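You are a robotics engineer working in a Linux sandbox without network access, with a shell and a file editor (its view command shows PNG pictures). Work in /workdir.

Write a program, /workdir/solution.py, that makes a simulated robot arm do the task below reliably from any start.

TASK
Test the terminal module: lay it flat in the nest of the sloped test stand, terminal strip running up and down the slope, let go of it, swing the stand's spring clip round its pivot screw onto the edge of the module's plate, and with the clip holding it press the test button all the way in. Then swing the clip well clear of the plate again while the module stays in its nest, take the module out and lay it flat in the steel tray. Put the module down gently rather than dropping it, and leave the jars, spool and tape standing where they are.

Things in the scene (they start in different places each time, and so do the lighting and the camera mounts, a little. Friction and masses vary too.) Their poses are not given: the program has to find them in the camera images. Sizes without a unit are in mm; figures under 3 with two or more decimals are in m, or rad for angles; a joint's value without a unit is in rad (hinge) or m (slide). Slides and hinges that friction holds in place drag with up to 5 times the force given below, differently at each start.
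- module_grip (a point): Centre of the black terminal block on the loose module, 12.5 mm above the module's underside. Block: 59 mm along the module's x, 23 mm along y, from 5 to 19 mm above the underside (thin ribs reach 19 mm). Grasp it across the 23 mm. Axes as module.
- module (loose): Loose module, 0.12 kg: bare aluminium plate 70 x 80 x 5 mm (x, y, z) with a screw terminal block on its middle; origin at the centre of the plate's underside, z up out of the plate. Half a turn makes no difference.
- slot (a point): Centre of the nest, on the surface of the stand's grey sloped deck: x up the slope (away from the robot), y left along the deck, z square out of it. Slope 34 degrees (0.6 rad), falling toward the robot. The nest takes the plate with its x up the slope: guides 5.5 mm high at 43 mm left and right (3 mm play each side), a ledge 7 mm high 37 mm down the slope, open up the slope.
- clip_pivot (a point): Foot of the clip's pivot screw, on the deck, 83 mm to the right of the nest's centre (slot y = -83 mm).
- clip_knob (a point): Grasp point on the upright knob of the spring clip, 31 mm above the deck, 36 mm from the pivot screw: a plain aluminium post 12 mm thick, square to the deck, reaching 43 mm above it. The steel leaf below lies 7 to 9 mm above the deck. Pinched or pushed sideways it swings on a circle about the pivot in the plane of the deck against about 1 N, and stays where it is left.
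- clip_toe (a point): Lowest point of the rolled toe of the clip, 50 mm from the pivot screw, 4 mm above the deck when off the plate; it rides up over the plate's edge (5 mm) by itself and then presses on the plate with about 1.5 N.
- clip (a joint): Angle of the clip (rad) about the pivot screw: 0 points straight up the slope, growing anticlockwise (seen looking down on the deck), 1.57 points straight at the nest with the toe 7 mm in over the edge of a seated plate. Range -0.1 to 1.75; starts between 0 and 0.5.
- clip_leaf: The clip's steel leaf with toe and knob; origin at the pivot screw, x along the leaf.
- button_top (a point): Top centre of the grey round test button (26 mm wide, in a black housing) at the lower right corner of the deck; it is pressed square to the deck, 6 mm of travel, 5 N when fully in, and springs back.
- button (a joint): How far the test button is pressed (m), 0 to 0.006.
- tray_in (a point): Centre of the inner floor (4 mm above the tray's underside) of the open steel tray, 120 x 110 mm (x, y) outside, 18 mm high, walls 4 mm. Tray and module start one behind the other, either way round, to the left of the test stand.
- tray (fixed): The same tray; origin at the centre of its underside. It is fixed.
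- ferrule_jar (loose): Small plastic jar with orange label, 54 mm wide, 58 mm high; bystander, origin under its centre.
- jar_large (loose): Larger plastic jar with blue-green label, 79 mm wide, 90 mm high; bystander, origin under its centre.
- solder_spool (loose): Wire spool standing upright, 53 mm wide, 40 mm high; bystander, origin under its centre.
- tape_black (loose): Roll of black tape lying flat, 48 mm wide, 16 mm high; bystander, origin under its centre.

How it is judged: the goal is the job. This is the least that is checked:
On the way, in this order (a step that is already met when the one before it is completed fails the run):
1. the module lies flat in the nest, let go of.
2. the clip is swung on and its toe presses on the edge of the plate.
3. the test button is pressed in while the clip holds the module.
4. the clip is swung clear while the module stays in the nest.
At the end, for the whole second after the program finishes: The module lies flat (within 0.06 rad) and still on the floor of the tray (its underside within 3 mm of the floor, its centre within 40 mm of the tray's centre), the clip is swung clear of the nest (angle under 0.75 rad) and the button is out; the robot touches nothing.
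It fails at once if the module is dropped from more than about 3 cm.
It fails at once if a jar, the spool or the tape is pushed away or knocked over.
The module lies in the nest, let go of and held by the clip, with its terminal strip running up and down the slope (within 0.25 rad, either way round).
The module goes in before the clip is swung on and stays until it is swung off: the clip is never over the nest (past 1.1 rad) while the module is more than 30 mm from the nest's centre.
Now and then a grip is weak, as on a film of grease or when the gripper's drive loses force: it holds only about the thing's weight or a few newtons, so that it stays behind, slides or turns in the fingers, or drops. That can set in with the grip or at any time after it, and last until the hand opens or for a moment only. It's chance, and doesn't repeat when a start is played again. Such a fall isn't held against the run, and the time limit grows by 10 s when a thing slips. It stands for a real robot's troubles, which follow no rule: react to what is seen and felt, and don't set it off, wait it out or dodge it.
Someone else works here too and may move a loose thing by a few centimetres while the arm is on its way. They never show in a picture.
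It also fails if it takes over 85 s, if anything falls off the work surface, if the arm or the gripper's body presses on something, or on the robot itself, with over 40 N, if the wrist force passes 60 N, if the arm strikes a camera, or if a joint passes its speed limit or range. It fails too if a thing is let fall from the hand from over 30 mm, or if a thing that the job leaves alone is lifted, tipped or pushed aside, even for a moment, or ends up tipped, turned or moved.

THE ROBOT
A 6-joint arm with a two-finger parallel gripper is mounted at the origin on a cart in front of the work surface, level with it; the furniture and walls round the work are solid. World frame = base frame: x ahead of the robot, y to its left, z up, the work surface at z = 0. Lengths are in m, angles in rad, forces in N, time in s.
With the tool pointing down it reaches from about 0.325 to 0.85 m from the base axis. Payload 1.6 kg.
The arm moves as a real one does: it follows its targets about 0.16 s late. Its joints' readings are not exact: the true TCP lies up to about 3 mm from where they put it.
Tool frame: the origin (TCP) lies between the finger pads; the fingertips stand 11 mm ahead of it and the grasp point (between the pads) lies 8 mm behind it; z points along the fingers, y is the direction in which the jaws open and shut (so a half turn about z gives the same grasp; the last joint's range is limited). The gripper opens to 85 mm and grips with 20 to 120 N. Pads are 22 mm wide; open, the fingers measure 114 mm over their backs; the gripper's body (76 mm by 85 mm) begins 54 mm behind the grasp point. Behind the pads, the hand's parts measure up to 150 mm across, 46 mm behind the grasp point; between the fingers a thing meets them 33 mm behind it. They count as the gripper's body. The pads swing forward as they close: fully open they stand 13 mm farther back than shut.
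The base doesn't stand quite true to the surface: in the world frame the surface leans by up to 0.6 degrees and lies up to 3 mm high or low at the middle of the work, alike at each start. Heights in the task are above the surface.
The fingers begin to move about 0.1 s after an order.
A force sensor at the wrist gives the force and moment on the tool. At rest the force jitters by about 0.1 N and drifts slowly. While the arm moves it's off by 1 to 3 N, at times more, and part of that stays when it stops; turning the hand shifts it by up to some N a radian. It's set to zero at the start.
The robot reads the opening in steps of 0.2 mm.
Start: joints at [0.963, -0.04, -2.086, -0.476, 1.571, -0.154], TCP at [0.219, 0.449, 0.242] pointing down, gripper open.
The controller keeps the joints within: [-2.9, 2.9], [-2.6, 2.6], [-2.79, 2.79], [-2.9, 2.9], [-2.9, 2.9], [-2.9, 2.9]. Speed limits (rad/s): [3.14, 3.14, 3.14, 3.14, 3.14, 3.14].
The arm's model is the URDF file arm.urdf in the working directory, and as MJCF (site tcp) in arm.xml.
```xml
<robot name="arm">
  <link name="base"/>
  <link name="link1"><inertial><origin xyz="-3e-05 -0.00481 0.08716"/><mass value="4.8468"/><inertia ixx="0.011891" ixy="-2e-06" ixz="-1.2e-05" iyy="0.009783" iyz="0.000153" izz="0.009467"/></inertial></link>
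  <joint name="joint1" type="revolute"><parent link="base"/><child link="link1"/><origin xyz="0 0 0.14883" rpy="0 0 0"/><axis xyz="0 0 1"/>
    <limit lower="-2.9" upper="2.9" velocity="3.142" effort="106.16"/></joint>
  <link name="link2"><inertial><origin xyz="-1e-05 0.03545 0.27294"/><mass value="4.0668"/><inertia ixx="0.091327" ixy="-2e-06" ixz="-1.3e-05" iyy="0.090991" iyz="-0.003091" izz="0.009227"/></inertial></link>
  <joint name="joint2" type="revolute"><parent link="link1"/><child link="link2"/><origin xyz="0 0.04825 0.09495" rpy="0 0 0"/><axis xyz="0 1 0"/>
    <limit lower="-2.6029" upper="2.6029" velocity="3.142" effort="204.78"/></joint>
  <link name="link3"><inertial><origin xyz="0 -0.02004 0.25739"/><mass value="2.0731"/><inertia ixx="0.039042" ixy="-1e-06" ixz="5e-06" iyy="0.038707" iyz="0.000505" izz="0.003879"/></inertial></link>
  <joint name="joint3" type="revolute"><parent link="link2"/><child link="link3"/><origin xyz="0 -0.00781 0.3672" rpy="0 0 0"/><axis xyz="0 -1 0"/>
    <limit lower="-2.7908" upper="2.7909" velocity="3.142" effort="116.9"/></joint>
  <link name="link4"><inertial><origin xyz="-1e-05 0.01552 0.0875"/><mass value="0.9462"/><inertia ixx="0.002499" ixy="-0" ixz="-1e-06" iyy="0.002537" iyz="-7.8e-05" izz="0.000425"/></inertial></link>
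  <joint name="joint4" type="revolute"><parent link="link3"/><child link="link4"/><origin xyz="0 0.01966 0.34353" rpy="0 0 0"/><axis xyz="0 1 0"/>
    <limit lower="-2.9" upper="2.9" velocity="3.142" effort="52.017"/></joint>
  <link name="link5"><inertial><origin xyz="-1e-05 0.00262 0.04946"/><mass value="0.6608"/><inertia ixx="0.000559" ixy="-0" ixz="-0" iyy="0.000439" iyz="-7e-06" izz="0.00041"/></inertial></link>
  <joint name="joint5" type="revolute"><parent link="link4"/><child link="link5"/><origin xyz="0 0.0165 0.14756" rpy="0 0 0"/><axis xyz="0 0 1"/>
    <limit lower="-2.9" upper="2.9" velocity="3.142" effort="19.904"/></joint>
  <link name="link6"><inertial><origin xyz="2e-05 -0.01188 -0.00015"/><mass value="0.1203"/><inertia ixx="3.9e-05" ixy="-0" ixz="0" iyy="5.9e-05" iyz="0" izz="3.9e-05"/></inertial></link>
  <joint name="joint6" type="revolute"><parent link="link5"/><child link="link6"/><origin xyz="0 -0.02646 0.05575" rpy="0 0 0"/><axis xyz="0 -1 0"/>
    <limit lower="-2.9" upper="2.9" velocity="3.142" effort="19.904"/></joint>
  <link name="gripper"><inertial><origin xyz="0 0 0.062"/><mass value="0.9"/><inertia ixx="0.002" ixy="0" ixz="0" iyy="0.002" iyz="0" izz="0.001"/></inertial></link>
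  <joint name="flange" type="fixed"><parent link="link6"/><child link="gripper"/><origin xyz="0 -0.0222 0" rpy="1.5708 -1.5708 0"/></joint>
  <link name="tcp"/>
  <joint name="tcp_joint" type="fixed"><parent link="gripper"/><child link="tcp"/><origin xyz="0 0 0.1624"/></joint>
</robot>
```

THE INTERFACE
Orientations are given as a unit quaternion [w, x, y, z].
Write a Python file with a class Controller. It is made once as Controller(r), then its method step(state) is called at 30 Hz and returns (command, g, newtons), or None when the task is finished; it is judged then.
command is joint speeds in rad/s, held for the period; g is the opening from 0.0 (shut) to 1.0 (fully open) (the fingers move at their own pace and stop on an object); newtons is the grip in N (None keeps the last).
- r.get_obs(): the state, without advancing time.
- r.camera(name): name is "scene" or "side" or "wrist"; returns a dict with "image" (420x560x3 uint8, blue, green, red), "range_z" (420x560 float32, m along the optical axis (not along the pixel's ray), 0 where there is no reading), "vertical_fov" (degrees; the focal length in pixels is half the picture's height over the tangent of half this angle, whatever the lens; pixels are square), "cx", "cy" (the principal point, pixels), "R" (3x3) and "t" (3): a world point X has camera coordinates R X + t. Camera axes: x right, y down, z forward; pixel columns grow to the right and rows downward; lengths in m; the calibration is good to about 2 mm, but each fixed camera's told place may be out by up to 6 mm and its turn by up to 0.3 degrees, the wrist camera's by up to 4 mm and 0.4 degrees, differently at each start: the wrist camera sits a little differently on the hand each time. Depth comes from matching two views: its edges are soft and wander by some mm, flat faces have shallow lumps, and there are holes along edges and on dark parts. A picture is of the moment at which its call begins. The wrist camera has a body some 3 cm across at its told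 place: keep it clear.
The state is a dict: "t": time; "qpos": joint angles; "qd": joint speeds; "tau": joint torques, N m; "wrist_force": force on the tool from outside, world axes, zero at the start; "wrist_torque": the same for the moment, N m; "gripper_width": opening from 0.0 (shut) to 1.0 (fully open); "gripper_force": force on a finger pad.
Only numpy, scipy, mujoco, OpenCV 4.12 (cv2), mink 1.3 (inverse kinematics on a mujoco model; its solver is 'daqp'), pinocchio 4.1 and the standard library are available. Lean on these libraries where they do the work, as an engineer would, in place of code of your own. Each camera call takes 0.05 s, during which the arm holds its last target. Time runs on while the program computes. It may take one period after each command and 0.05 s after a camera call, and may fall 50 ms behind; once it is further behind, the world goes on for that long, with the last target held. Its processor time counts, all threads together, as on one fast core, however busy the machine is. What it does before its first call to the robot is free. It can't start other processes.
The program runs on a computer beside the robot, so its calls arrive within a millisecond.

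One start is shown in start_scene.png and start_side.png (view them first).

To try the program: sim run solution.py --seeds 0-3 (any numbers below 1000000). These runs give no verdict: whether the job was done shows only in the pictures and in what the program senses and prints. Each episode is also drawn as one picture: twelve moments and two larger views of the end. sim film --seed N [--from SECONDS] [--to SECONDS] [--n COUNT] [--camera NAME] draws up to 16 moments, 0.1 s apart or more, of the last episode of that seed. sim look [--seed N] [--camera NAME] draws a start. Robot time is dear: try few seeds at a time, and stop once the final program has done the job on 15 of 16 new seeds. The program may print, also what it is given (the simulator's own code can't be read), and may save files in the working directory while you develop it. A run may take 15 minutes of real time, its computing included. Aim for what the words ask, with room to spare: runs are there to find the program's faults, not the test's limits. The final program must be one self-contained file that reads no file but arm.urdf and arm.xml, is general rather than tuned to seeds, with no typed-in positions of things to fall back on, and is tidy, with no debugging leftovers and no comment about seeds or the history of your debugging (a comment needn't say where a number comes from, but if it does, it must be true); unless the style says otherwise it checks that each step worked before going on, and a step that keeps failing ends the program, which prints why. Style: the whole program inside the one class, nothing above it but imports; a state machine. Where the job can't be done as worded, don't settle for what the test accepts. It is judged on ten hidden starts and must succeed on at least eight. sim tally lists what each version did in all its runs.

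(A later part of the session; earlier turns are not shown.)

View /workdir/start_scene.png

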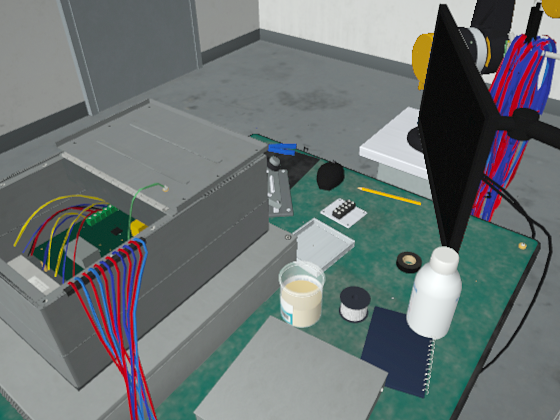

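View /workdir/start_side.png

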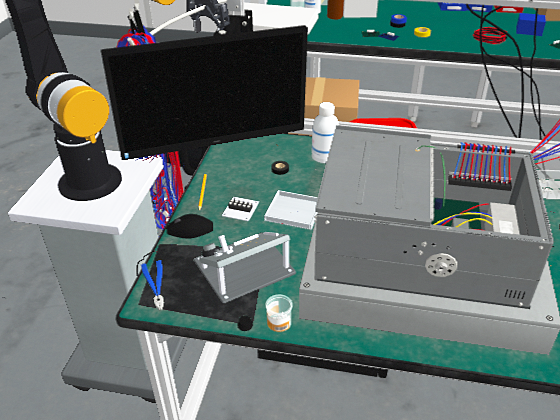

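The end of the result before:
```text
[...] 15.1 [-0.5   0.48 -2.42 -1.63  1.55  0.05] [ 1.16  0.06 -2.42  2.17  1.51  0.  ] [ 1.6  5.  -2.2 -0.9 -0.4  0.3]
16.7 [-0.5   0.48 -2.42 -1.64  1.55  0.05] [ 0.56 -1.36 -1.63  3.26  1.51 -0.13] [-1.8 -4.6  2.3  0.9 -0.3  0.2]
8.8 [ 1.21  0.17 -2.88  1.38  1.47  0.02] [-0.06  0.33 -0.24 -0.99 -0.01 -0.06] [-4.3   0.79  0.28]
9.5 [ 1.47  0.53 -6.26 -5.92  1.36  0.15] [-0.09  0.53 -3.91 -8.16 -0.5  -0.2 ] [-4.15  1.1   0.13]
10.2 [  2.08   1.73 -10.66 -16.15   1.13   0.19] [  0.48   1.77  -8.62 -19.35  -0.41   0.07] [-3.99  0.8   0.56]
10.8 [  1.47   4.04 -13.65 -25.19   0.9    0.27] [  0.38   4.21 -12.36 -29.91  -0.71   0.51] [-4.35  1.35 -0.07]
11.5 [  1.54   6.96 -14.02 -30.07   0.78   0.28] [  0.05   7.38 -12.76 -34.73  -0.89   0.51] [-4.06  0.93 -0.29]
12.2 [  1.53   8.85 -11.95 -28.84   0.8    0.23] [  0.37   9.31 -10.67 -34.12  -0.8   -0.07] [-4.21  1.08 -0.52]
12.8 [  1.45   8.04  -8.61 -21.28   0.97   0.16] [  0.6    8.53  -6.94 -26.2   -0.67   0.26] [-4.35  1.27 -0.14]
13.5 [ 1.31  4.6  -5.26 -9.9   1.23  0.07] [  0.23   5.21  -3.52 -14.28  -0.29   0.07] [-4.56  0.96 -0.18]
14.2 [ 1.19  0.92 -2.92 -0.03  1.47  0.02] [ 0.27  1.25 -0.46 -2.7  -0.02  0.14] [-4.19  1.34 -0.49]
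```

```bash
cd /workdir; cat > solution.py <<'E'
import itertools
from collections import Counter
from types import SimpleNamespace

import cv2
import mink
import mujoco
import numpy as np
from scipy.interpolate import PchipInterpolator, interp1d
from scipy.ndimage import convolve1d
from scipy.optimize import least_squares
from scipy.spatial.transform import Rotation


class Controller:
    """Tests the terminal module on the sloped stand, then lays it in the tray.

    A state machine. Each state is a generator that yields one joint target per period and
    returns the next state's name, or raises Setback to name the state that tries again:

        leave_start > survey > inspect_stand > pick > carry > lay_down > locate > clip_on
        > press_button > clip_off > locate > pick > carry > lay_down > locate > done

    A monitor stands so close to the arm that the hand can seldom be square to the surface
    it works on. Each grasp therefore gets a "lean", a turn about the jaws' axis, chosen for
    clearance. Where no one lean suits both ends of a carry, the plate is set down on one
    edge and rolled flat between the pads.

    Poses are 4x4 matrices in the base frame; units are m, rad, N and s.
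    """

    PERIOD = 1 / 30
    MAX_TRIES = 4
    JOINT_SPEED = 1.2
    FAST, CARRY, NEAR, ROLL, CREEP = 0.30, 0.22, 0.05, 0.018, 0.006
    BUMP_FORCE, TOUCH_FORCE, ROLL_FORCE, BUTTON_FORCE = 16.0, 7.0, 22.0, 12.0
    FIRM_GRIP, LIGHT_GRIP = 45.0, 20.0

    # The hand, in the tool frame. Balls are (x, y, z, radius).
    STROKE, GRASP_OPENING = 0.085, 0.042
    TIP, PAD_HALF_WIDTH, PAD_THICKNESS, OPEN_PAD_HEEL = 0.011, 0.011, 0.007, -0.0398
    HAND_BALLS = np.array([
        (0.073, 0.003, -0.131, 0.022),
        (0, 0, -0.215, 0.040), (0, 0, -0.150, 0.043), (0, 0, -0.105, 0.043),
        (0.020, 0, -0.082, 0.020), (-0.020, 0, -0.082, 0.020),
        (0, 0.053, -0.092, 0.015), (0, -0.053, -0.092, 0.015),
        (0, 0.050, -0.068, 0.013), (0, -0.050, -0.068, 0.013),
        (0, 0.042, -0.047, 0.011), (0, -0.042, -0.047, 0.011)])

    # The module, in its own frame. The cameras see the plate's face at PLATE_FACE.
    PLATE_HALF = np.array([0.035, 0.040])
    PLATE_FACE, BLOCK_FOOT, BLOCK_TOP, BLOCK_WIDTH = 0.0025, 0.005, 0.018, 0.023
    PLATE_DOTS = np.array(list(itertools.product((-0.029, 0.029), (-0.034, 0.034))))
    LEANS = np.arange(-0.2, 0.71, 0.075)
    GRIP_OFFSETS = (0.0, -0.008, 0.008, -0.016)

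    # The stand, in the nest's frame, and the tray.
    SLOPE = 0.6
    NEST_PINS = np.array(list(itertools.product((-0.02, 0.02), (-0.02, 0.0, 0.02))))
    PIVOT = np.array([0.0, -0.083, 0.0])
    KNOB_ARM, KNOB_RADIUS, KNOB_TOP, KNOB_GRASP = 0.036, 0.006, 0.043, 0.031
    CLIP_ON, CLIP_OFF = 1.57, 0.2
    BUTTON_TRAVEL = 0.006
    TRAY_RIM, TRAY_FLOOR = np.array([0.058, 0.053]), 0.004

    # The cell's fixed furniture. WAY_OUT leads from under the shelf to above the monitor.
    # The upper arm meets the monitor's corner when joint 2 passes SHOULDER_LIMIT(joint 1),
    # which was measured by touch.
    WAY_OUT = ((0.165, 0.41, 0.27), (0.14, 0.34, 0.46))
    MONITOR = dict(pos=(0.326, 0.120, 0.25), size=(0.247, 0.015, 0.142), euler=(0, 0, 0.548))
    SHOULDER_LIMIT = PchipInterpolator((-0.800, -0.651, -0.496, -0.351, -0.151),
                                       (0.360, 0.403, 0.479, 0.579, 0.748))
    SHOULDER_LEVER = 0.17
    ARM_CAPSULES = (("link3", 0.028, (0, -0.018, 0.0, 0, -0.018, 0.3435)),
                    ("link3", 0.040, (0, -0.060, 0.3435, 0, 0.0, 0.3435)),
                    ("link4", 0.038, (0, 0.0165, 0.0, 0, 0.0165, 0.20)))
    # Viewpoints over the bench: TCP position, yaw and lean.
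    VIEWPOINTS = (((0.54, -0.10, 0.32), -0.25, -0.25), ((0.48, -0.20, 0.24), -0.5, 0.0),
                  ((0.52, -0.04, 0.22), 0.0, 0.2))
    GOOD_CLEARANCE, LEAST_CLEARANCE = 0.012, 0.001

    class Setback(Exception):
        """A step did not work; `retry` is the state to go on with."""

        def __init__(self, reason, retry):
            super().__init__(reason)
            self.retry = retry

    def __init__(self, r):
        self.robot = r
        spec = mujoco.MjSpec.from_file("arm.xml")
        for body, radius, ends in self.ARM_CAPSULES:
            spec.body(body).add_geom(type=mujoco.mjtGeom.mjGEOM_CAPSULE,
                                     size=(radius, 0, 0), fromto=ends)
        spec.worldbody.add_geom(name="monitor", type=mujoco.mjtGeom.mjGEOM_BOX, **self.MONITOR)
        self.model = spec.compile()
        self.data = mujoco.MjData(self.model)
        self.ik_config = mink.Configuration(self.model)
        self.ik_task = mink.FrameTask("tcp", "site", position_cost=1.0, orientation_cost=0.3)
        self.ik_limits = [mink.ConfigurationLimit(self.model)]

        self.obs = self.q = None          # latest readings; latest joint target
        self.opening, self.grip = self.STROKE, self.FIRM_GRIP
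        self.lens_shift = np.zeros(3)     # true minus told camera place, camera axes
        self.table = self.nest = self.tray = self.module = self.button = None
        self.in_hand = None               # the module's pose in the tool frame while held
        self.clip_angle = None
        self.clutter = np.empty((0, 3))   # tops of the columns that the hand keeps clear of
        self.tested = False
        self.setbacks = Counter()
        self.states = {name: getattr(self, "_state_" + name) for name in (
            "leave_start", "survey", "inspect_stand", "locate", "pick", "carry", "lay_down",
            "clip_on", "press_button", "clip_off")}
        self._enter("leave_start")

    # ------------------------------------------------------------------ state machine

    def step(self, state):
        self.obs = state
        if self.q is None:
            self.q = np.array(state["qpos"])
        while self.action is not None:
            try:
                target = next(self.action)
            except StopIteration as end:
                self._enter(end.value)
            except self.Setback as setback:
                self._recover(setback)
            else:
                speeds, self.q = (target - self.q) / self.PERIOD, target
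                return speeds, self.opening / self.STROKE, self.grip
        return None

    def _enter(self, name):
        self.state = name
        self.action = None if name in ("done", "failed") else self.states[name]()

    def _recover(self, setback):
        key = self.state, self.tested
        self.setbacks[key] += 1
        give_up = self.setbacks[key] >= self.MAX_TRIES
        print(f"{self.obs['t']:.1f} s, {self.state}: {setback};",
              "giving up" if give_up else f"going on with {setback.retry}")
        self._enter("failed" if give_up else setback.retry)

    # ------------------------------------------------------------------ states

    def _state_leave_start(self):
        """Back out from under the shelf and swing over the monitor."""
        start = self._fk(self.q)
        path = self._plan([(self._shift(start, place - start[:3, 3]), self.FAST)
                           for place in self.WAY_OUT], smoothing=0)
        view = self._ik(self._viewpoint(0), path[-1])
        swung = np.r_[view[0], path[-1][1:5], view[5]]
        for goal in (swung, view):
            ticks = int(np.abs(goal - path[-1]).max() / self.JOINT_SPEED / self.PERIOD) + 2
            path = np.r_[path, np.linspace(path[-1], goal, ticks)[1:]]
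        if not (yield from self._follow(self._smooth(path, 0.45), self.BUMP_FORCE)):
            raise self.Setback("the hand met something on its way out", "failed")
        return "survey"

    def _state_survey(self):
        """Calibrate the wrist camera on the open pads, then map the bench."""
        yield from self._settle(0.4)
        self._calibrate_lens(self._look(mask_hand=False))
        view = self._look()
        self.table = self._find_table(view)
        self.nest = self._find_nest(view)
        self.tray = self._find_tray(view)
        self.module = self._find_module(view)
        missing = [name for name in ("nest", "tray", "module") if getattr(self, name) is None]
        if missing:
            yield from self._move([(self._shift(self._fk(self.q), (0, -0.01, -0.03)), self.FAST)])
            raise self.Setback("cannot see the " + " or the ".join(missing), "survey")
        self._map_clutter(view)
        return "inspect_stand"

    def _state_inspect_stand(self):
        """Measure the nest, the clip and the button from close by."""
        height = 0.10 + 0.02 * self.setbacks["inspect_stand", False]
        above = self._shift(self.nest @ self._pose((0.02, -0.025, 0)), (0, 0, height))
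        yield from self._travel(above @ self._hand(self.SLOPE - 0.1))
        yield from self._settle()
        view = self._look()
        nest = self._find_nest(view)
        if nest is None:
            raise self.Setback("cannot see the nest's pins", "inspect_stand")
        self.nest = nest
        self.clip_angle, self.button = self._find_clip(view), self._find_button(view)
        if self.clip_angle is None or self.button is None:
            raise self.Setback("cannot see the clip or the button", "inspect_stand")
        self._map_clutter(view)
        return "pick"

    def _state_locate(self):
        """Find the module with an empty hand, and go on according to where it lies."""
        self.in_hand = None
        self.opening = self.GRASP_OPENING
        yield from self._settle()
        module = self._find_module(self._look(), self.module)
        for index in reversed(range(len(self.VIEWPOINTS))):
            if module is None:
                self.opening = self.STROKE
                yield from self._travel(self._viewpoint(index))
                yield from self._settle()
                module = self._find_module(self._look())
        if module is None:
            raise self.Setback("cannot see the module lying face up", "locate")
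        self.module = module
        if not self.tested:
            return "clip_on" if self._in_nest(module) else "pick"
        if not self._in_tray(module):
            return "pick"
        yield from self._move([(self._shift(self._fk(self.q), (0, 0, 0.04)), self.FAST)])
        print(f"{self.obs['t']:.1f} s: the module is tested and lies in the tray")
        return "done"

    def _state_pick(self):
        """Grip the terminal block, looking again on the way in case it has been moved."""
        self.opening, self.grip = self.GRASP_OPENING, self.FIRM_GRIP
        for _ in range(self.MAX_TRIES):
            grasp = self._choose_grasp()
            hover = self._shift(self.module @ grasp, 0.04 * self.module[:3, 2])
            yield from self._travel(hover)
            yield from self._settle()
            if not self._module_moved(0.008):
                break
        else:
            raise self.Setback("the module does not stay put", "locate")
        reached = yield from self._move([(self.module @ grasp, self.NEAR)], self.TOUCH_FORCE)
        yield from self._settle(0.2, free=reached)
        if not reached or self._module_moved(0.005):
            yield from self._move([(hover, self.NEAR)], np.inf)
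            raise self.Setback("the fingers did not get round the block", "locate")
        self.opening = 0.0
        yield from self._await_fingers()
        if abs(self._width() - self.BLOCK_WIDTH) > 0.003 or self.obs["gripper_force"] < 10:
            self.opening = self.GRASP_OPENING
            yield from self._await_fingers()
            yield from self._move([(hover, self.NEAR)], np.inf)
            raise self.Setback("no firm grip on the block", "locate")
        self.in_hand = np.linalg.inv(grasp)
        return "carry"

    def _state_carry(self):
        """Lift the module off its seat and bring it over the nest or the tray."""
        lift = self.module[:3, :3] @ (0.002, 0, 0.022)
        lifted = self._shift(self._fk(self.q), lift)
        self.grip = self.FIRM_GRIP
        hover = self._shift(self._plan_lay_down().start, 0.022 * self._goal()[:3, 2])
        yield from self._travel(hover, self.CARRY, lead=(lifted, 1.5 * self.NEAR))
        yield from self._settle()
        self._measure_in_hand()
        return "lay_down"

    def _state_lay_down(self):
        """Touch down, roll the plate flat if it arrives at a slant, and let go."""
        up = self._goal()[:3, 2]
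        self.grip = self.LIGHT_GRIP
        plan = self._plan_lay_down()
        yield from self._move([(self._shift(plan.start, 0.014 * up), self.NEAR),
                               (self._shift(plan.start, 0.003 * up), self.NEAR)], self.TOUCH_FORCE)
        unloaded = np.array(self.obs["wrist_force"])
        limit = self.ROLL_FORCE if plan.roll else self.TOUCH_FORCE
        if (yield from self._move([(pose, self.ROLL) for pose in plan.roll or [plan.start]],
                                  limit, unloaded, smoothing=0.15)):
            pressed = self._shift(self._fk(self.q), -0.005 * up)
            yield from self._move([(pressed, self.CREEP)], limit, unloaded, smoothing=0.1)
        yield from self._settle(0.2, free=False)
        self._measure_in_hand()
        resting = np.linalg.inv(self._goal()) @ self._fk(self.obs["qpos"]) @ self.in_hand
        if resting[2, 3] > 0.008:
            yield from self._move([(self._shift(self._fk(self.q), 0.02 * up), self.NEAR)], np.inf)
            yield from self._settle()
            self._measure_in_hand()
            raise self.Setback("the plate did not come down flat", "lay_down")
        self.module, self.in_hand = self._goal() @ resting, None
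        self.opening = self.GRASP_OPENING
        yield from self._await_fingers()
        yield from self._move([(self._shift(self._fk(self.q), 0.015 * up), self.NEAR),
                               (self._shift(self._fk(self.q), 0.05 * up), self.FAST)], np.inf)
        return "locate"

    def _state_clip_on(self):
        view = yield from self._swing_clip(self.CLIP_ON)
        module = self._find_module(view, self.module)
        if module is None:
            raise self.Setback("cannot see the module under the clip", "clip_on")
        if not self._in_nest(module):
            raise self.Setback("the module has left its seat", "clip_off")
        return "press_button"

    def _state_press_button(self):
        """Press with the shut fingertips, square to the deck, until the button bottoms out."""
        up = self.nest[:3, 2]
        self.opening, self.grip = 0.0, self.FIRM_GRIP
        touch, = self._choose_slant(lambda slant: [self._button_pose(slant)])
        hover = self._shift(touch, 0.03 * up)
        yield from self._travel(hover)
        yield from self._move([(self._shift(touch, 0.002 * up), self.NEAR)], self.TOUCH_FORCE)
        unloaded = np.array(self.obs["wrist_force"])
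        stroke = [(self._shift(touch, -0.003 * up), 2 * self.CREEP),
                  (self._shift(touch, -0.011 * up), self.CREEP)]
        stopped = not (yield from self._move(stroke, self.BUTTON_FORCE, unloaded,
                                             smoothing=0.1, hold=True))
        yield from self._settle(0.4, free=False)
        depth = (touch[:3, 3] - self._fk(self.obs["qpos"])[:3, 3]) @ up
        force = (self.obs["wrist_force"] - unloaded) @ up
        yield from self._move([(hover, self.NEAR)], np.inf)
        yield from self._settle()
        button = self._find_button(self._look())
        if not stopped or depth < self.BUTTON_TRAVEL - 0.0015 or force < 7:
            raise self.Setback("the button did not go all the way in", "press_button")
        if button is not None and button[2] < self.button[2] - 0.002:
            raise self.Setback("the button did not spring back", "press_button")
        self.tested = True
        return "clip_off"

    def _state_clip_off(self):
        yield from self._swing_clip(self.CLIP_OFF)
        return "locate"

    # ------------------------------------------------------------------ clip and button

    def _swing_clip(self, goal):
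        """Straddle the knob, push it round to `goal`, and return the view that confirms it."""
        angles = np.linspace(self.clip_angle, goal, 9)
        push = np.sign(goal - self.clip_angle)
        poses = self._choose_slant(lambda slant: [self._knob_pose(angle, slant)
                                                  for angle in angles[::4]], index=True)
        slant = poses
        poses = [self._knob_pose(angle, slant) for angle in angles]
        halves = np.array([self._knob_span(pose, angle) for pose, angle in zip(poses, angles)])
        self.opening, self.grip = np.ptp(halves, axis=1).max() + 0.012, self.FIRM_GRIP
        centred = [pose @ self._pose((0, span.mean(), 0)) for pose, span in zip(poses, halves)]
        play = (self.opening - np.ptp(halves, axis=1)) / 2
        pushing = [pose @ self._pose((0, -push * gap, 0)) for pose, gap in zip(centred, play)]
        raised = self._pose((0, 0, -0.035))
        yield from self._travel(centred[0] @ raised)
        swung = yield from self._move([(centred[0], 1.5 * self.NEAR)], self.TOUCH_FORCE)
        if swung:
            arc = [(pose, self.NEAR) for pose in pushing + centred[-1:]]
            swung = yield from self._move(arc, self.BUMP_FORCE + 6, smoothing=0.25)
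        yield from self._move([(self._fk(self.q) @ raised @ self._pose((0, 0, -0.015)),
                                2 * self.NEAR)], np.inf)
        yield from self._settle()
        view = self._look()
        angle = self._find_clip(view)
        if angle is None:
            raise self.Setback("cannot see the clip's knob", self.state)
        self.clip_angle = angle
        if abs(angle - goal) > 0.17:
            raise self.Setback(f"the clip stands at {angle:.2f} rad", self.state)
        return view

    def _knob_axis(self, angle, heights):
        foot = self.PIVOT + self.KNOB_ARM * np.array([np.cos(angle), np.sin(angle), 0])
        return self._apply(self.nest, foot + np.outer(heights, (0, 0, 1)))

    def _knob_pose(self, angle, slant):
        """Fingertips round the knob, with the jaws' axis along its way."""
        axis = slant[:3, 2]
        backward = self.nest[:3, :3] @ (np.sin(angle), -np.cos(angle), 0)
        x_axis = self._unit(np.cross(backward, axis))
        pose = np.eye(4)
        pose[:3, :3] = np.c_[x_axis, np.cross(axis, x_axis), axis]
        pose[:3, 3] = self._knob_axis(angle, [self.KNOB_GRASP])[0] - (self.TIP - 0.005) * axis
        return pose

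    def _knob_span(self, pose, angle):
        """Least and greatest tool y of the part of the knob that is between the pads."""
        turn = np.linspace(0, 2 * np.pi, 24)
        ring = self.KNOB_RADIUS * np.c_[np.cos(turn), np.sin(turn)] @ self.nest[:3, :2].T
        skin = self._knob_axis(angle, np.linspace(0.01, self.KNOB_TOP, 34))[:, None] + ring
        local = self._apply(np.linalg.inv(pose), skin.reshape(-1, 3))
        across = local[local[:, 2] < self.TIP - 0.001, 1]
        return across.min(), across.max()

    def _button_pose(self, slant):
        """The shut fingertips' lowest edge on the middle of the button."""
        corners = np.array([(x * self.PAD_HALF_WIDTH, y * self.PAD_THICKNESS, self.TIP)
                            for x in (-1, 1) for y in (-1, 1)])
        corners = corners @ slant[:3, :3].T @ self.nest[:3, :3]
        weights = np.exp(-corners[:, 2] / 0.003)
        lowest = np.r_[np.average(corners[:, :2], axis=0, weights=weights), corners[:, 2].min()]
        return self._shift(slant, self._apply(self.nest, self.button - lowest) - slant[:3, 3])

    def _choose_slant(self, poses_for, index=False):
        """The hand's attitude over the deck that best keeps all of `poses_for(it)` clear."""
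        def cost(option):
            lean, roll = option
            slant = self.nest @ self._hand(lean, roll)
            room = min(self._pose_clearance(pose, knob=False) for pose in poses_for(slant))
            return self._crowding(room) + lean + abs(roll)
        lean, roll = min(itertools.product((0.45, 0.55, 0.65), (0.0, -0.2, -0.4)), key=cost)
        if cost((lean, roll)) == np.inf:
            raise self.Setback("the arm has no room there", "failed")
        slant = self.nest @ self._hand(lean, roll)
        return slant if index else poses_for(slant)

    # ------------------------------------------------------------------ grasping and laying down

    def _goal(self):
        return self.tray if self.tested else self.nest

    def _seats(self):
        """Poses at which the module may be laid down next."""
        if not self.tested:
            return [self.nest @ self._pose((0.0005, 0, 0))]
        return [self.tray @ self._pose((x, 0, 0)) for x in (0.0, -0.008, 0.008)]

    def _grasp(self, lean, offset):
        """Tool pose in the module's frame, with the pads' lowest corner just above the plate."""
        dip = self.PAD_HALF_WIDTH * abs(np.sin(lean))
        tip = (offset - 0.5 * dip * np.sign(lean), 0, max(0.0065 + dip, 0.009))
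        return self._pose(tip) @ self._hand(lean) @ self._pose((0, 0, -self.TIP))

    def _choose_grasp(self):
        """The grasp that leaves room both here and at the goal, with the least rolling."""
        def crowding(seat, offset):
            return np.array([self._crowding(self._pose_clearance(seat @ self._grasp(lean, offset)))
                             for lean in self.LEANS])
        rolling = np.abs(self.LEANS[:, None] - self.LEANS)
        best, least = None, np.inf
        for offset in self.GRIP_OFFSETS:
            there = crowding(self._seats()[0], offset).clip(max=20)
            cost = (crowding(self.module, offset) + 0.3 * np.abs(self.LEANS)
                    + (2 * rolling + there).min(axis=1) + 25 * abs(offset))
            if cost.min() < least:
                best, least = self._grasp(self.LEANS[cost.argmin()], offset), cost.min()
        if best is None:
            raise self.Setback("the hand has no room to grip the module", "locate")
        return best

    def _plan_lay_down(self):
        """The tool pose at which the plate first touches, and those that then roll it flat."""
        tool = np.linalg.inv(self.in_hand)
        held_lean = np.arctan2(-tool[0, 2], -tool[2, 2])
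        pad = np.mgrid[-1:1:12j, 0:0:1j, -1:1:23j].reshape(3, -1).T * self.TIP
        pad = self._apply(tool, pad)
        weights = (pad[:, 2] < self.BLOCK_TOP) + 1e-6 * (pad[:, 2] == pad[:, 2].min())
        hinge = np.average(pad, axis=0, weights=weights)

        def way(seat, slant):
            edge = np.array([np.sign(slant) * self.PLATE_HALF[0], 0, 0])
            plates = [seat @ self._pose(edge * (1 + 0.2 * abs(angle)), pitch=angle)
                      @ self._pose(-edge) for angle in np.linspace(slant, 0, 5)]
            start = plates[0] @ tool
            hinges = [self._apply(plate, hinge) for plate in plates]
            roll = [self._shift(start, place - hinges[0]) for place in hinges] if slant else []
            room = self._pose_clearance(roll[-1] if roll else start)
            return SimpleNamespace(start=start, roll=roll,
                                   cost=self._crowding(room) + 2 * abs(slant))
        slants = [0.0] + [lean - held_lean for lean in self.LEANS if abs(lean - held_lean) > 0.05]
        plan = min((way(seat, slant) for seat in self._seats() for slant in slants),
                   key=lambda option: option.cost)
        if plan.cost == np.inf:
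            raise self.Setback("the hand has no room to lay the module down", "failed")
        return plan

    def _module_moved(self, tolerance):
        """Look at the loose module again; has it moved since it was last seen?"""
        module = self._find_module(self._look(), self.module)
        if module is None:
            raise self.Setback("the module is not where it was", "locate")
        change = np.linalg.inv(self.module) @ module
        self.module = module
        return np.linalg.norm(change[:3, 3]) > tolerance or np.trace(change[:3, :3]) < 2.98

    def _measure_in_hand(self):
        view = self._look()
        module = self._find_module(view, view.tool @ self.in_hand)
        if module is not None:
            self.in_hand = np.linalg.inv(view.tool) @ module
        self._check_held()

    def _check_held(self):
        if self.in_hand is not None and self._width() < self.BLOCK_WIDTH - 0.005:
            raise self.Setback("the module has slipped from the fingers", "locate")

    def _in_nest(self, module):
        local = np.linalg.inv(self.nest) @ module
        return (np.all(np.abs(local[:3, 3]) < (0.006, 0.005, 0.002))
                and local[2, 2] > np.cos(0.04) and abs(local[0, 1]) < 0.1)

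    def _in_tray(self, module):
        local = np.linalg.inv(self.tray) @ module
        return (np.linalg.norm(local[:2, 3]) < 0.03 and abs(local[2, 3]) < 0.005
                and local[2, 2] > np.cos(0.05))

    # ------------------------------------------------------------------ motion

    def _settle(self, duration=0.25, free=True):
        """Stand still; when touching nothing, bring the joint target into line with the readings."""
        for _ in range(round(duration / self.PERIOD)):
            self._check_held()
            yield self.q
        if free:
            self.q = self.q + 0.5 * (self.obs["qpos"] - self.q)

    def _await_fingers(self):
        widths = []
        while len(widths) < 9 or (np.ptp(widths[-4:]) > 0.0003 and len(widths) < 45):
            yield self.q
            widths.append(self._width())

    def _travel(self, goal, speed=FAST, lead=None):
        """Move to `goal` by the lowest way that is clear, after the optional leg `lead`."""
        start = lead[0] if lead else self._fk(self.q)
        needed = min(self._pose_clearance(start), self._pose_clearance(goal), 0.005) - 0.001
        top = max(start[2, 3], goal[2, 3])
        for height in (None, top, top + 0.02, top + 0.05, top + 0.10):
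            vias = [] if height is None else [self._shift(pose, (0, 0, height - pose[2, 3]))
                                              for pose in (start, goal)]
            path = self._plan(([lead] if lead else []) + [(pose, speed) for pose in vias + [goal]])
            if self._path_is_clear(path, needed):
                break
        else:
            raise self.Setback("found no clear way", "failed")
        if not (yield from self._follow(path, self.BUMP_FORCE)):
            yield from self._move([(self._shift(self._fk(self.q), (0, 0, 0.03)), self.NEAR)], np.inf)
            raise self.Setback("the hand met something on its way", self.state)

    def _move(self, legs, limit=BUMP_FORCE, unloaded=None, smoothing=0.3, hold=False):
        """Follow straight (pose, speed) legs; False if the force reached `limit` first."""
        return (yield from self._follow(self._plan(legs, smoothing), limit, unloaded, hold))

    def _follow(self, path, limit, unloaded=None, hold=False):
        unloaded = np.array(self.obs["wrist_force"]) if unloaded is None else unloaded
        for target in path:
            self._check_held()
            if np.linalg.norm(self.obs["wrist_force"] - unloaded) > limit:
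                # The arm lags, so its target is taken back toward where it met the force.
                back = (0.5 if hold else 1.0) * (self.obs["qpos"] - self.q)
                yield from self.q + np.outer((1 / 3, 2 / 3, 1), back)
                return False
            yield target
        return True

    def _plan(self, legs, smoothing=0.4):
        """Joint targets, one per period, along straight (pose, speed) legs."""
        here = self._fk(self.q)
        joints, times = [self.q], [0.0]
        for goal, speed in legs:
            shift = goal[:3, 3] - here[:3, 3]
            turn = Rotation.from_matrix(here[:3, :3].T @ goal[:3, :3]).as_rotvec()
            length = np.linalg.norm(shift)
            count = int(max(length / 0.025, np.linalg.norm(turn) / 0.15)) + 1
            for share in np.arange(1, count + 1) / count:
                pose = self._shift(here, share * shift)
                pose[:3, :3] = here[:3, :3] @ Rotation.from_rotvec(share * turn).as_matrix()
                joints.append(self._ik(pose, joints[-1]))
                times.append(times[-1] + max(length / count / speed, 1e-3, np.abs(
                    joints[-1] - joints[-2]).max() / self.JOINT_SPEED))
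            here = goal
        ticks = np.linspace(0, times[-1], int(times[-1] / self.PERIOD) + 2)
        return self._smooth(interp1d(times, joints, axis=0)(ticks), smoothing)

    def _smooth(self, path, duration):
        """Round off a path's start, corners and end over `duration`."""
        half = round(duration / self.PERIOD / 2)
        window = np.hanning(2 * half + 3)[1:-1]
        padded = np.pad(path, ((half, half), (0, 0)), mode="edge")
        return convolve1d(padded, window / window.sum(), axis=0, mode="nearest")

    # ------------------------------------------------------------------ kinematics and clearance

    def _fk(self, q):
        self.data.qpos[:] = q
        mujoco.mj_kinematics(self.model, self.data)
        site = self.data.site("tcp")
        pose = np.eye(4)
        pose[:3, :3], pose[:3, 3] = site.xmat.reshape(3, 3), site.xpos
        return pose

    def _ik(self, pose, seed):
        self.ik_config.update(seed)
        self.ik_task.set_target(mink.SE3.from_matrix(pose))
        for _ in range(25):
            change = mink.solve_ik(self.ik_config, [self.ik_task], 1.0, "daqp",
                                   damping=1e-6, limits=self.ik_limits)
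            size = np.abs(change).max()
            self.ik_config.integrate_inplace(change, 0.5 / max(size, 0.5))
            if size < 0.004:
                break
        return self.ik_config.q.copy()

    def _pose_clearance(self, pose, knob=True):
        q = self._ik(pose, self.q)
        if np.abs(self._fk(q) - pose).max() > 0.001:
            return -np.inf
        return self._clearance(q, knob)

    def _clearance(self, q, knob=True):
        """The least gap between the arm and the monitor, or between the hand and the clutter."""
        tool = self._fk(q)
        monitor = self.model.geom("monitor").id
        gaps = [mujoco.mj_geomDistance(self.model, self.data, geom, monitor, 0.1, None)
                for geom in range(self.model.ngeom) if geom != monitor]
        limit = self.SHOULDER_LIMIT(np.clip(q[0], *self.SHOULDER_LIMIT.x[[0, -1]]))
        gaps.append((limit - q[1]) * self.SHOULDER_LEVER)
        centres = self._apply(tool, self.HAND_BALLS[:, :3])
        return min(*gaps, (self._clutter_gaps(centres, knob) - self.HAND_BALLS[:, 3]).min())

    def _clutter_gaps(self, points, knob=True):
        """Distance from each point to the table or the nearest column of clutter."""
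        tops = self.clutter
        if knob and self.clip_angle is not None:
            rim = self.KNOB_RADIUS * np.array([(1, 0), (-1, 0), (0, 1), (0, -1)])
            cap = self._knob_axis(self.clip_angle, [self.KNOB_TOP]) + rim @ self.nest[:3, :2].T
            tops = np.r_[tops, cap]
        near = np.all((tops > points.min(axis=0) - 0.07)
                      & (tops < points.max(axis=0) + (0.07, 0.07, np.inf)), axis=1)
        offsets = points[:, None] - tops[near]
        offsets[..., 2] = offsets[..., 2].clip(min=0)
        return np.minimum(np.linalg.norm(offsets, axis=2).min(axis=1, initial=0.1), points[:, 2])

    def _path_is_clear(self, path, needed):
        """Does the arm keep `needed` clear all the way, and a carried plate above everything?"""
        if any(self._clearance(q) < needed for q in path[::2]):
            return False
        if self.in_hand is None:
            return True
        outline = np.mgrid[-1:1:5j, -1:1:5j, 0:0:1j].reshape(3, -1).T * np.r_[self.PLATE_HALF, 0]
        plates = [self._apply(self._fk(q) @ self.in_hand, outline) for q in path[::2]]
        for plate in plates:
            lifting = np.linalg.norm((plate - plates[0]).mean(axis=0)[:2]) < 0.015
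            if not lifting and (self._clutter_gaps(plate).min() < 0.009
                                or plate[:, 2].min() < self.table[2, 3] + 0.02):
                return False
        return True

    def _crowding(self, clearance):
        """Cost of working with only this much room."""
        if clearance < self.LEAST_CLEARANCE:
            return np.inf
        return 8 * max(0.0, 1 - clearance / self.GOOD_CLEARANCE) ** 2

    # ------------------------------------------------------------------ vision

    def _look(self, mask_hand=True):
        """A wrist picture with a point in the base frame for each pixel."""
        shot = self.robot.camera("wrist")
        depth, rot = shot["range_z"], np.asarray(shot["R"], np.float32)
        focal = depth.shape[0] / 2 / np.tan(np.radians(shot["vertical_fov"]) / 2)
        lens = np.array([[focal, 0, shot["cx"]], [0, focal, shot["cy"]], [0, 0, 1]])
        origin = (self.lens_shift - shot["t"]) @ rot
        rows, columns = np.indices(depth.shape, np.float32)
        rays = np.dstack([columns, rows, np.ones_like(depth)]) @ np.float32(np.linalg.inv(lens).T @ rot)
        points = rays * depth[..., None] + np.float32(origin)
        kernel = np.ones((3, 3), np.uint8)
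        jump = cv2.dilate(depth, kernel) - cv2.erode(np.where(depth > 0, depth, 9), kernel)
        tool = self._fk(self.obs["qpos"])
        x, y, z = np.moveaxis(self._apply(np.float32(np.linalg.inv(tool)), points), 2, 0)
        hand = (depth > 0) & mask_hand & (np.abs(x) < 0.022) & (np.abs(y) < 0.08) & (
            (z < -0.03) | (z < self.TIP + 0.001) & (np.abs(np.abs(y) - self._width() / 2 - 0.008) < 0.009))
        return SimpleNamespace(
            image=shot["image"], grey=cv2.cvtColor(shot["image"], cv2.COLOR_BGR2GRAY),
            points=points, valid=(depth > 0) & (jump < 0.025 * depth) & ~hand, hand=hand,
            metres_per_pixel=depth / focal, rot=rot, tool=tool,
            projection=lens @ np.c_[rot, -rot @ origin])

    def _calibrate_lens(self, view):
        """Correct the camera's told place from where the open pads appear."""
        local = self._apply(np.linalg.inv(view.tool), view.points[view.valid])
        grey = view.grey[view.valid]
        x, y, z = local.T
        half = self._width() / 2
        fingers = (np.abs(np.abs(y) - half) < 0.012) & (np.abs(x) < 0.02)
        pads = fingers & (z > -0.032) & (z < -0.014)
        faces = [np.median(y[pads & (np.abs(x + 0.002) < 0.004) & (y * side > 0)]) for side in (-1, 1)]
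        behind_face = np.abs(y - np.mean(faces)) - half
        flanks = fingers & (behind_face > 0.0025) & (behind_face < 0.006)
        flank_x = np.median(x[pads & flanks])
        light = grey > 0.75 * np.median(grey[pads & flanks])
        heel = np.percentile(z[flanks & light & (np.abs(x - flank_x) < 0.002)
                               & (z > self.OPEN_PAD_HEEL - 0.006) & (z < 0)], 4)
        error = np.array([self.PAD_HALF_WIDTH - flank_x, -np.mean(faces), self.OPEN_PAD_HEEL - heel])
        if not np.all(np.abs(error) < 0.007):
            raise self.Setback("cannot see the finger pads", "survey")
        self.lens_shift = self.lens_shift + view.rot @ view.tool[:3, :3] @ error

    def _find_table(self, view):
        points = view.points[::3, ::3][view.valid[::3, ::3]]
        points = points[np.abs(points[:, 2]) < 0.015]
        return self._fit_plane(points, self._pose(np.median(points, axis=0)), (0.006, 0.003, 0.0015))

    def _find_nest(self, view):
        """The deck is the largest plane of its slope; six gold pins mark the nest on it."""
        points = view.points[::3, ::3][view.valid[::3, ::3]]
        points = points[(points[:, 2] > 0.025) & (points[:, 2] < 0.13)]
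        most, deck = 0, None
        for yaw in np.arange(-1.6, 1.6, 0.04):
            frame = self._pose(yaw=yaw, pitch=-self.SLOPE)
            layers = np.round(points @ frame[:3, 2] / 0.004)
            values, counts = np.unique(layers, return_counts=True)
            if counts.max(initial=0) > most:
                most = counts.max()
                deck = self._shift(frame, np.median(points[layers == values[counts.argmax()]], axis=0))
        if most < 100:
            return None
        points = points[np.linalg.norm(points - deck[:3, 3], axis=1) < 0.09]
        deck = self._fit_plane(points, deck, (0.004, 0.002, 0.0015, 0.0015))
        blue, _, red = cv2.split(view.image.astype(np.float32))
        return self._register(view, (red - blue) / (red + blue + 1), deck, self.NEST_PINS,
                              reach=0.06, contrast=0.06, least=5)

    def _find_tray(self, view):
        """Centre of the tray's floor, from the rectangle of its rim."""
        cell, size = 0.002, 300
        local = self._apply(np.linalg.inv(self.table), view.points[view.valid])
        local = local[np.all(np.abs(local[:, :2]) < cell * (size / 2 - 1), axis=1)]
        rim = (local[:, 2] > 0.010) & (local[:, 2] < 0.022)
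        index = np.round(local[:, :2] / cell).astype(int) + size // 2
        evidence = np.zeros((size, size), np.float32)
        evidence[tuple(index[~rim].T)] = -0.2
        evidence[tuple(index[rim].T)] = 1

        def off_rim(points, yaw):
            return (np.abs(points @ self._pose(yaw=yaw)[:2, :2]) - self.TRAY_RIM).max(axis=-1)
        grid = np.moveaxis(np.mgrid[-42:43, -42:43], 0, 2) * cell
        best, guess = 0, None
        for yaw in np.arange(-np.pi / 2, np.pi / 2, 0.06):
            off = off_rim(grid, yaw)
            ring = np.abs(off) < 0.002
            score = cv2.filter2D(evidence, -1, np.float32(ring - 0.2 * (off < -0.008))) / ring.sum()
            if score.max() > best:
                best = score.max()
                guess = np.r_[(np.array(np.unravel_index(score.argmax(), score.shape)) - size // 2) * cell, yaw]
        if best < 0.5:
            return None
        points = local[rim, :2]
        points = points[np.abs(off_rim(points - guess[:2], guess[2])) < 0.007]
        x, y, yaw = least_squares(lambda p: off_rim(points - p[:2], p[2]), guess,
                                  loss="soft_l1", f_scale=0.002).x
        yaw = (yaw + np.pi / 4) % (np.pi / 2) - np.pi / 4
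        return self.table @ self._pose((x, y, self.TRAY_FLOOR), yaw=yaw)

    def _find_module(self, view, guess=None):
        """Pose of the module, x away from the robot or as in `guess`; None if it isn't seen."""
        for rough in itertools.chain([] if guess is None else [guess], self._dark_strips(view)):
            module = self._fit_module(view, rough)
            if module is not None:
                ahead = module[:3, 3] if guess is None else guess[:3, 0]
                return module @ self._pose(yaw=np.pi * (module[:2, 0] @ ahead[:2] < 0))
        return None

    def _dark_strips(self, view):
        """Rough module poses: dark patches of the block's size with bright metal on both sides."""
        width = int(0.036 / np.median(view.metres_per_pixel[view.valid])) | 1
        closed = cv2.morphologyEx(view.grey, cv2.MORPH_CLOSE, np.ones((width, width), np.uint8))
        bright = np.percentile(view.grey, 99.7)
        dark = (view.grey < 0.5 * closed) & (closed > 0.55 * bright) & ~view.hand
        _, labels, stats, _ = cv2.connectedComponentsWithStats(
            cv2.morphologyEx(np.uint8(dark), cv2.MORPH_CLOSE, np.ones((3, 3), np.uint8)))
        for label in 1 + np.argsort(-stats[1:, cv2.CC_STAT_AREA])[:8]:
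            block = view.points[(labels == label) & view.valid]
            if len(block) < 60:
                continue
            centre = np.median(block, axis=0)
            _, spread, axes = np.linalg.svd(block - centre, full_matrices=False)
            if not 0.009 < spread[0] / np.sqrt(len(block)) < 0.028:
                continue
            metal = view.points[view.valid & (view.grey > 0.75 * np.median(closed[labels == label]))] - centre
            metal = metal[(np.linalg.norm(metal, axis=1) < 0.034)
                          & (np.linalg.norm(np.cross(metal, axes[0]), axis=1) > 0.018)]
            if len(metal) < 60:
                continue
            normal = np.linalg.svd(metal - metal.mean(axis=0), full_matrices=False)[2][2]
            normal = normal * np.sign(normal[2])
            side = self._unit(np.cross(normal, axes[0]))
            pose = np.eye(4)
            pose[:3, :3] = np.c_[np.cross(side, normal), side, normal]
            pose[:3, 3] = centre + (np.median(metal @ normal) - self.PLATE_FACE) * normal
            yield pose

    def _fit_module(self, view, rough):
        """Refine a rough pose on the plate's face and the dots in its corners."""
        face = rough @ self._pose((0, 0, self.PLATE_FACE))
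        near = view.valid & (np.abs(view.points - np.float32(face[:3, 3])).max(axis=2) < 0.055)
        points, grey = view.points[near], view.grey[near]
        for bands in ((0.010, 0.005, 0.002), (0.002, 0.0015)):
            x, y, z = np.abs(self._apply(np.linalg.inv(face), points)).T
            plate = (x < 0.031) & (y > 0.016) & (y < 0.036) & (z < bands[0])
            if plate.sum() < 100:
                return None
            plate &= grey > 0.7 * np.percentile(grey[plate], 80)
            face = self._fit_plane(points[plate], face, bands)
            face = self._register(view, -np.log(view.grey + np.float32(10)), face, self.PLATE_DOTS,
                                  reach=0.015, contrast=0.15, least=2)
            if face is None:
                return None
        x, y, z = self._apply(np.linalg.inv(face), points).T
        block = (np.abs(x) < 0.028) & (np.abs(y) < 0.008)
        if block.sum() < 30 or not 0.010 < np.percentile(z[block], 70) < 0.020:
            return None
        return face @ self._pose((0, 0, -self.PLATE_FACE))

    def _find_clip(self, view):
        """The clip's angle, from the top of its knob."""
        local = self._apply(np.linalg.inv(self.nest), view.points[view.valid]) - self.PIVOT
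        top = local[(np.abs(local[:, 2] - self.KNOB_TOP) < 0.003)
                    & (np.abs(np.hypot(local[:, 0], local[:, 1]) - self.KNOB_ARM) < 0.008)]
        return np.median(np.arctan2(top[:, 1], top[:, 0])) if len(top) > 25 else None

    def _find_button(self, view):
        """Top centre of the button in the nest's frame: the highest face below the clip's pivot."""
        local = self._apply(np.linalg.inv(self.nest), view.points[view.valid])
        local = local[(np.abs(local[:, 0] + 0.045) < 0.025) & (np.abs(local[:, 1] - self.PIVOT[1]) < 0.025)
                      & (local[:, 2] > 0.015) & (local[:, 2] < 0.030)]
        if len(local) < 100:
            return None
        top = local[np.abs(local[:, 2] - np.percentile(local[:, 2], 70)) < 0.001]
        return np.r_[np.percentile(top[:, :2], (2, 98), axis=0).mean(axis=0), np.median(top[:, 2])]

    def _map_clutter(self, view):
        """Add whatever stands up from the table, bar the movable knob, as 5 mm columns."""
        points = view.points[view.valid]
        points = points[(points[:, 2] > self.table[2, 3] + 0.028) & (points[:, 0] > 0.27)]
        local = self._apply(np.linalg.inv(self.nest), points) - self.PIVOT
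        knob = (np.hypot(local[:, 0], local[:, 1]) < 0.05) & (local[:, 0] > -0.02) & (local[:, 2] > 0.012)
        cubes, counts = np.unique(np.round(points[~knob] / 0.005) @ (1e6, 1e3, 1) + 5e5, return_counts=True)
        cubes = cubes[counts > 2]
        cubes = cubes[np.r_[np.diff(cubes // 1e3) > 0, True]]
        tops = 0.005 * np.c_[cubes // 1e6, cubes // 1e3 % 1e3 - 500, cubes % 1e3]
        self.clutter = np.r_[self.clutter, tops]

    def _fit_plane(self, points, frame, bands):
        """Tip and raise `frame` onto the points that lie within each narrowing band of it."""
        for band in bands:
            local = self._apply(np.linalg.inv(frame), points)
            local = local[np.abs(local[:, 2]) < band]
            dx, dy, height = np.linalg.lstsq(np.c_[local[:, :2], np.ones(len(local))], local[:, 2])[0]
            frame = frame @ self._pose((0, 0, height), pitch=-np.arctan(dx), roll=np.arctan(dy))
        return frame

    def _register(self, view, channel, frame, pattern, reach, contrast, least):
        """Slide and turn `frame` in its plane until `pattern` lies on bright spots of `channel`."""
        cell = 0.0005
        half = int((np.abs(pattern).max() + reach + 0.008) / cell)
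        to_plane = np.array([[cell, 0, -half * cell], [0, cell, -half * cell], [0, 0, 0], [0, 0, 1]])
        flat = cv2.warpPerspective(channel, view.projection @ frame @ to_plane, (2 * half + 1,) * 2,
                                   flags=cv2.INTER_LINEAR | cv2.WARP_INVERSE_MAP,
                                   borderMode=cv2.BORDER_REPLICATE)
        flat = cv2.GaussianBlur(flat, (0, 0), 1.2)
        ring = cv2.circle(np.zeros((19, 19), np.uint8), (9, 9), 9, 1)
        response = flat - cv2.dilate(flat, ring)
        centres = cv2.connectedComponentsWithStats(np.uint8(response > contrast))[3][1:]
        spots = (centres - half) * cell @ (1, 1j)
        marks = pattern @ (1, 1j)

        matches = []
        for (a, b), (c, d) in itertools.product(itertools.combinations(marks, 2),
                                                itertools.permutations(spots, 2)):
            turn = (d - c) / (b - a)
            shift = (c + d - turn * (a + b)) / 2
            if abs(abs(d - c) - abs(b - a)) < 0.002 and abs(np.angle(turn)) < 0.3 and abs(shift) < reach:
                gaps = np.abs((turn * marks + shift)[:, None] - spots)
                hit = gaps.min(axis=1) < 0.002
                matches.append((marks[hit], spots[gaps.argmin(axis=1)[hit]]))
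        marks, spots = max(matches, key=lambda match: len(match[0]), default=((), ()))
        if len(marks) < least:
            return None
        yaw = np.angle(np.vdot(marks - marks.mean(), spots - spots.mean()))
        shift = spots.mean() - np.exp(1j * yaw) * marks.mean()
        return frame @ self._pose((shift.real, shift.imag, 0), yaw=yaw)

    # ------------------------------------------------------------------ small helpers

    def _width(self):
        return self.obs["gripper_width"] * self.STROKE

    def _viewpoint(self, index):
        place, yaw, lean = self.VIEWPOINTS[index]
        return self._pose(place, yaw=yaw) @ self._hand(lean)

    def _hand(self, lean, roll=0.0):
        """Tool attitude over a surface: leaning toward its +x, and by `roll` toward its -y."""
        return self._pose(pitch=lean, roll=np.pi + roll)

    @staticmethod
    def _pose(place=(0, 0, 0), yaw=0.0, pitch=0.0, roll=0.0):
        pose = np.eye(4)
        pose[:3, :3] = Rotation.from_euler("ZYX", (yaw, pitch, roll)).as_matrix()
        pose[:3, 3] = place
        return pose

    @staticmethod
    def _shift(pose, offset):
        pose = pose.copy()
        pose[:3, 3] += offset
        return pose

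    @staticmethod
    def _apply(pose, points):
        return points @ pose[:3, :3].T + pose[:3, 3]

    @staticmethod
    def _unit(vector):
        return vector / np.linalg.norm(vector)
E
cat > dev/off.py <<'E'
import sys,os,glob,time,pickle,numpy as np
os.chdir('/workdir');sys.path.insert(0,'.')
from solution import Controller
from scipy.spatial.transform import Rotation as Rot
np.set_printoptions(precision=1,suppress=True,linewidth=200)
class R:
    def camera(s,n): return s.c
def fmt(T): return None if T is None else '%s %s'%(T[:3,3]*1e3,np.round(Rot.from_matrix(T[:3,:3]).as_euler('ZYX'),3).tolist())
def setup(C,f):
    d=pickle.load(open(f,'rb'));C.robot.c=d['wrist'];C.obs=d['st'];C.q=d['st']['qpos'].copy();return d
def tm(n,f,*a):
    t=time.process_time();r=f(*a);print('   ',n,'%.0fms'%((time.process_time()-t)*1e3),fmt(r) if isinstance(r,np.ndarray) and r.shape==(4,4) else (r*1e3 if isinstance(r,np.ndarray) else r if isinstance(r,float) else ''));return r
if __name__=='__main__':
  C=Controller(R())
  for f in sorted(glob.glob('data/start*'))+sorted(glob.glob('data/a_0[5-9]*')):
    setup(C,f);C.lens_shift=np.zeros(3)
    try:
        v=C._look(False);C._calibrate_lens(v);print(f,v.tool[:3,:3].T@v.rot.T@C.lens_shift*1e3)
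    except Exception as e:print(f,repr(e))
  for f in sorted(glob.glob('data/a_0[5-9]*')+glob.glob('data/[bc]_*')):
    setup(C,f);print(f);v=tm('look',C._look)
    C.table=tm('table',C._find_table,v);n=tm('nest',C._find_nest,v);tm('tray',C._find_tray,v);tm('mod',C._find_module,v)
    if n is not None:C.nest=n;tm('clip',C._find_clip,v);tm('btn',C._find_button,v)
E
OMP_NUM_THREADS=1 python dev/off.py
```

```text
data/start0.pkl [ 3.8 -0.5 -1.1]
data/start1.pkl [ 2.8 -1.5  0.7]
data/start2.pkl [2.2 2.5 0.1]
data/start509648.pkl [ 3.2  2.3 -2.6]
data/start514774.pkl [0.8 1.1 0.3]
data/start514969.pkl [-2.1 -1.1 -2.1]
data/start520518.pkl [ 2.1 -1.1  0.6]
data/start522527.pkl [ 3.8 -1.  -1.6]
data/start527974.pkl [-0.2 -0.2 -3.5]
data/start530605.pkl [ 0.5 -1.2  2.5]
data/start531577.pkl [-0.8  0.2  2.5]
data/start531578.pkl [ 0.7 -1.7  0.5]
data/start535361.pkl [ 0.5 -0.3  1.3]
data/start538028.pkl [ 0.7 -2.1  1.5]
data/start542819.pkl [1.9 1.4 0.1]
data/a_05_sw.pkl [2.2 2.7 0.1]
data/a_06_sw.pkl [2.2 2.6 0.2]
data/a_07_high.pkl [2.3 2.6 0.1]
data/a_08_table.pkl [2.2 2.6 0.1]
data/a_09_s0.pkl [2.3 2.8 0.2]
data/a_05_sw.pkl
    look 18ms 
    table 6ms [395.8 -37.5   6.3] [-0.0, 0.003, -0.002]
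    nest 31ms [ 496.8 -188.9   67.3] [-0.552, -0.591, 0.002]
    tray 1015ms [425.2 -17.3  10.2] [0.021, 0.003, -0.002]
    mod 100ms 
    clip 15ms 0.41630368413095753
    btn 12ms [-44.4 -83.4  21.9]
data/a_06_sw.pkl
    look 21ms 
    table 6ms [400.8 -32.2   6.3] [0.0, 0.004, 0.002]
    nest 26ms 
    tray 914ms [424.2 -16.2  10.2] [0.018, 0.004, 0.002]
    mod 56ms [552.6 -38.4   4.2] [-0.047, 0.015, 0.012]
data/a_07_high.pkl
    look 24ms 
    table 8ms [512.5 -39.4   5.5] [0.0, 0.013, 0.004]
    nest 43ms [ 496.8 -190.2   67.8] [-0.552, -0.586, 0.001]
    tray 1111ms [426.2 -19.7  10.7] [0.023, 0.013, 0.004]
    mod 60ms [553.7 -40.8   4.8] [-0.048, 0.014, 0.006]
    clip 21ms 0.4332636440899893
    btn 15ms [-42.3 -82.2  22. ]
data/a_08_table.pkl
    look 20ms 
    table 9ms [551.7 -30.9   5. ] [-0.0, 0.013, 0.006]
    nest 38ms [ 497.6 -190.7   67.8] [-0.549, -0.588, -0.003]
    tray 1119ms [427.4 -19.9  10.7] [0.023, 0.013, 0.006]
    mod 63ms [554.5 -41.2   4.8] [-0.05, 0.011, 0.006]
    clip 19ms 
    btn 17ms [-43.4 -76.7  21.6]
data/a_09_s0.pkl
    look 18ms 
    table 8ms [ 453.4 -106.2    6. ] [0.0, 0.013, 0.001]
    nest 46ms [ 496.5 -189.5   67.6] [-0.556, -0.585, 0.003]
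    tray 1062ms [425.6 -19.3  10.5] [0.022, 0.013, 0.001]
    mod 86ms [553.3 -40.2   4.6] [-0.05, 0.01, 0.006]
    clip 20ms 0.4013662024280149
    btn 16ms [-42.6 -83.5  21.8]
data/b_01_h.pkl
    look 20ms 
    table 8ms [ 519.2 -221.4    5.2] [0.0, 0.018, 0.003]
    nest 45ms [ 496.3 -189.9   67.8] [-0.55, -0.586, 0.001]
    tray 924ms 
    mod 87ms [553.3 -40.6   5.1] [-0.05, 0.012, 0.01]
    clip 17ms 0.38567726071570163
    btn 13ms [-42.2 -83.5  21.8]
data/b_02_end.pkl
    look 21ms 
    table 6ms [ 544.5 -220.4    4.6] [0.0, 0.019, 0.002]
    nest 38ms [ 496.6 -190.1   67.8] [-0.556, -0.586, 0.004]
    tray 929ms 
    mod 52ms [553.6 -40.8   5.1] [-0.05, 0.01, 0.007]
    clip 14ms 0.40120814505143904
    btn 11ms [-41.5 -82.7  21.8]
data/b_02_t3.pkl
    look 20ms 
    table 6ms [ 555.9 -210.3    4. ] [0.0, 0.021, 0.002]
    nest 59ms [ 497.  -190.2   67.4] [-0.549, -0.587, -0.002]
    tray 1174ms 
    mod 111ms [553.9 -40.9   4.2] [-0.053, 0.012, 0.004]
    clip 19ms 0.4072305334952778
    btn 15ms [-43.2 -83.   22. ]
data/b_03_end.pkl
    look 22ms 
    table 7ms [ 556.8 -215.9    3.9] [0.0, 0.022, 0.002]
    nest 58ms [ 497.  -190.3   67.4] [-0.548, -0.587, -0.003]
    tray 939ms 
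    mod 121ms [553.9 -41.    4.1] [-0.052, 0.011, 0.001]
    clip 22ms 0.4089555277780526
    btn 19ms [-43.2 -83.   21.9]
data/c_01_ch.pkl
    look 23ms 
    table 7ms [526.8   5.1   5.9] [0.0, 0.012, 0.004]
    nest 50ms [ 496.6 -190.8   68. ] [-0.553, -0.589, -0.0]
    tray 1070ms [425.6 -19.4  11. ] [0.024, 0.012, 0.004]
    mod 100ms [553.6 -41.3   5.1] [-0.049, 0.016, 0.004]
    clip 20ms 0.4315293875176311
    btn 17ms [-42.3 -81.5  22.4]
data/c_02_ch.pkl
    look 21ms 
    table 9ms [550.1  34.9   5.6] [0.0, 0.012, 0.005]
    nest 39ms 
    tray 834ms [427.9 -19.8  10.8] [0.024, 0.012, 0.005]
    mod 44ms [554.9 -41.7   5. ] [-0.05, 0.008, 0.007]
data/c_03_mod.pkl
    look 18ms 
    table 8ms [568.7  11.5   5.2] [-0.0, 0.014, 0.004]
    nest 22ms 
    tray 908ms 
    mod 59ms 
data/c_04_mod.pkl
    look 17ms 
    table 9ms [584.5   9.9   4.8] [-0.0, 0.011, 0.005]
    nest 28ms 
    tray 801ms 
    mod 17ms 
data/c_05_g.pkl
    look 21ms 
    table 9ms [586.8   7.6   4.8] [-0.0, 0.011, 0.005]
    nest 24ms 
    tray 918ms 
    mod 16ms 
data/c_06_g.pkl
    look 19ms 
    table 9ms [587.8   7.8   4.8] [-0.0, 0.012, 0.005]
    nest 23ms 
    tray 832ms 
    mod 64ms [555.8 -41.7   4.8] [-0.051, 0.011, 0.006]
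data/c_07_g.pkl
    look 20ms 
    table 9ms [588.1   8.3   4.8] [-0.0, 0.011, 0.005]
    nest 24ms 
    tray 1064ms 
    mod 70ms [555.9 -41.7   4.8] [-0.051, 0.011, 0.005]
data/c_08_g.pkl
    look 22ms 
    table 10ms [588.   11.8   4.8] [-0.0, 0.011, 0.005]
    nest 30ms 
    tray 1147ms 
    mod 70ms [555.8 -41.6   4.8] [-0.051, 0.012, 0.006]
```

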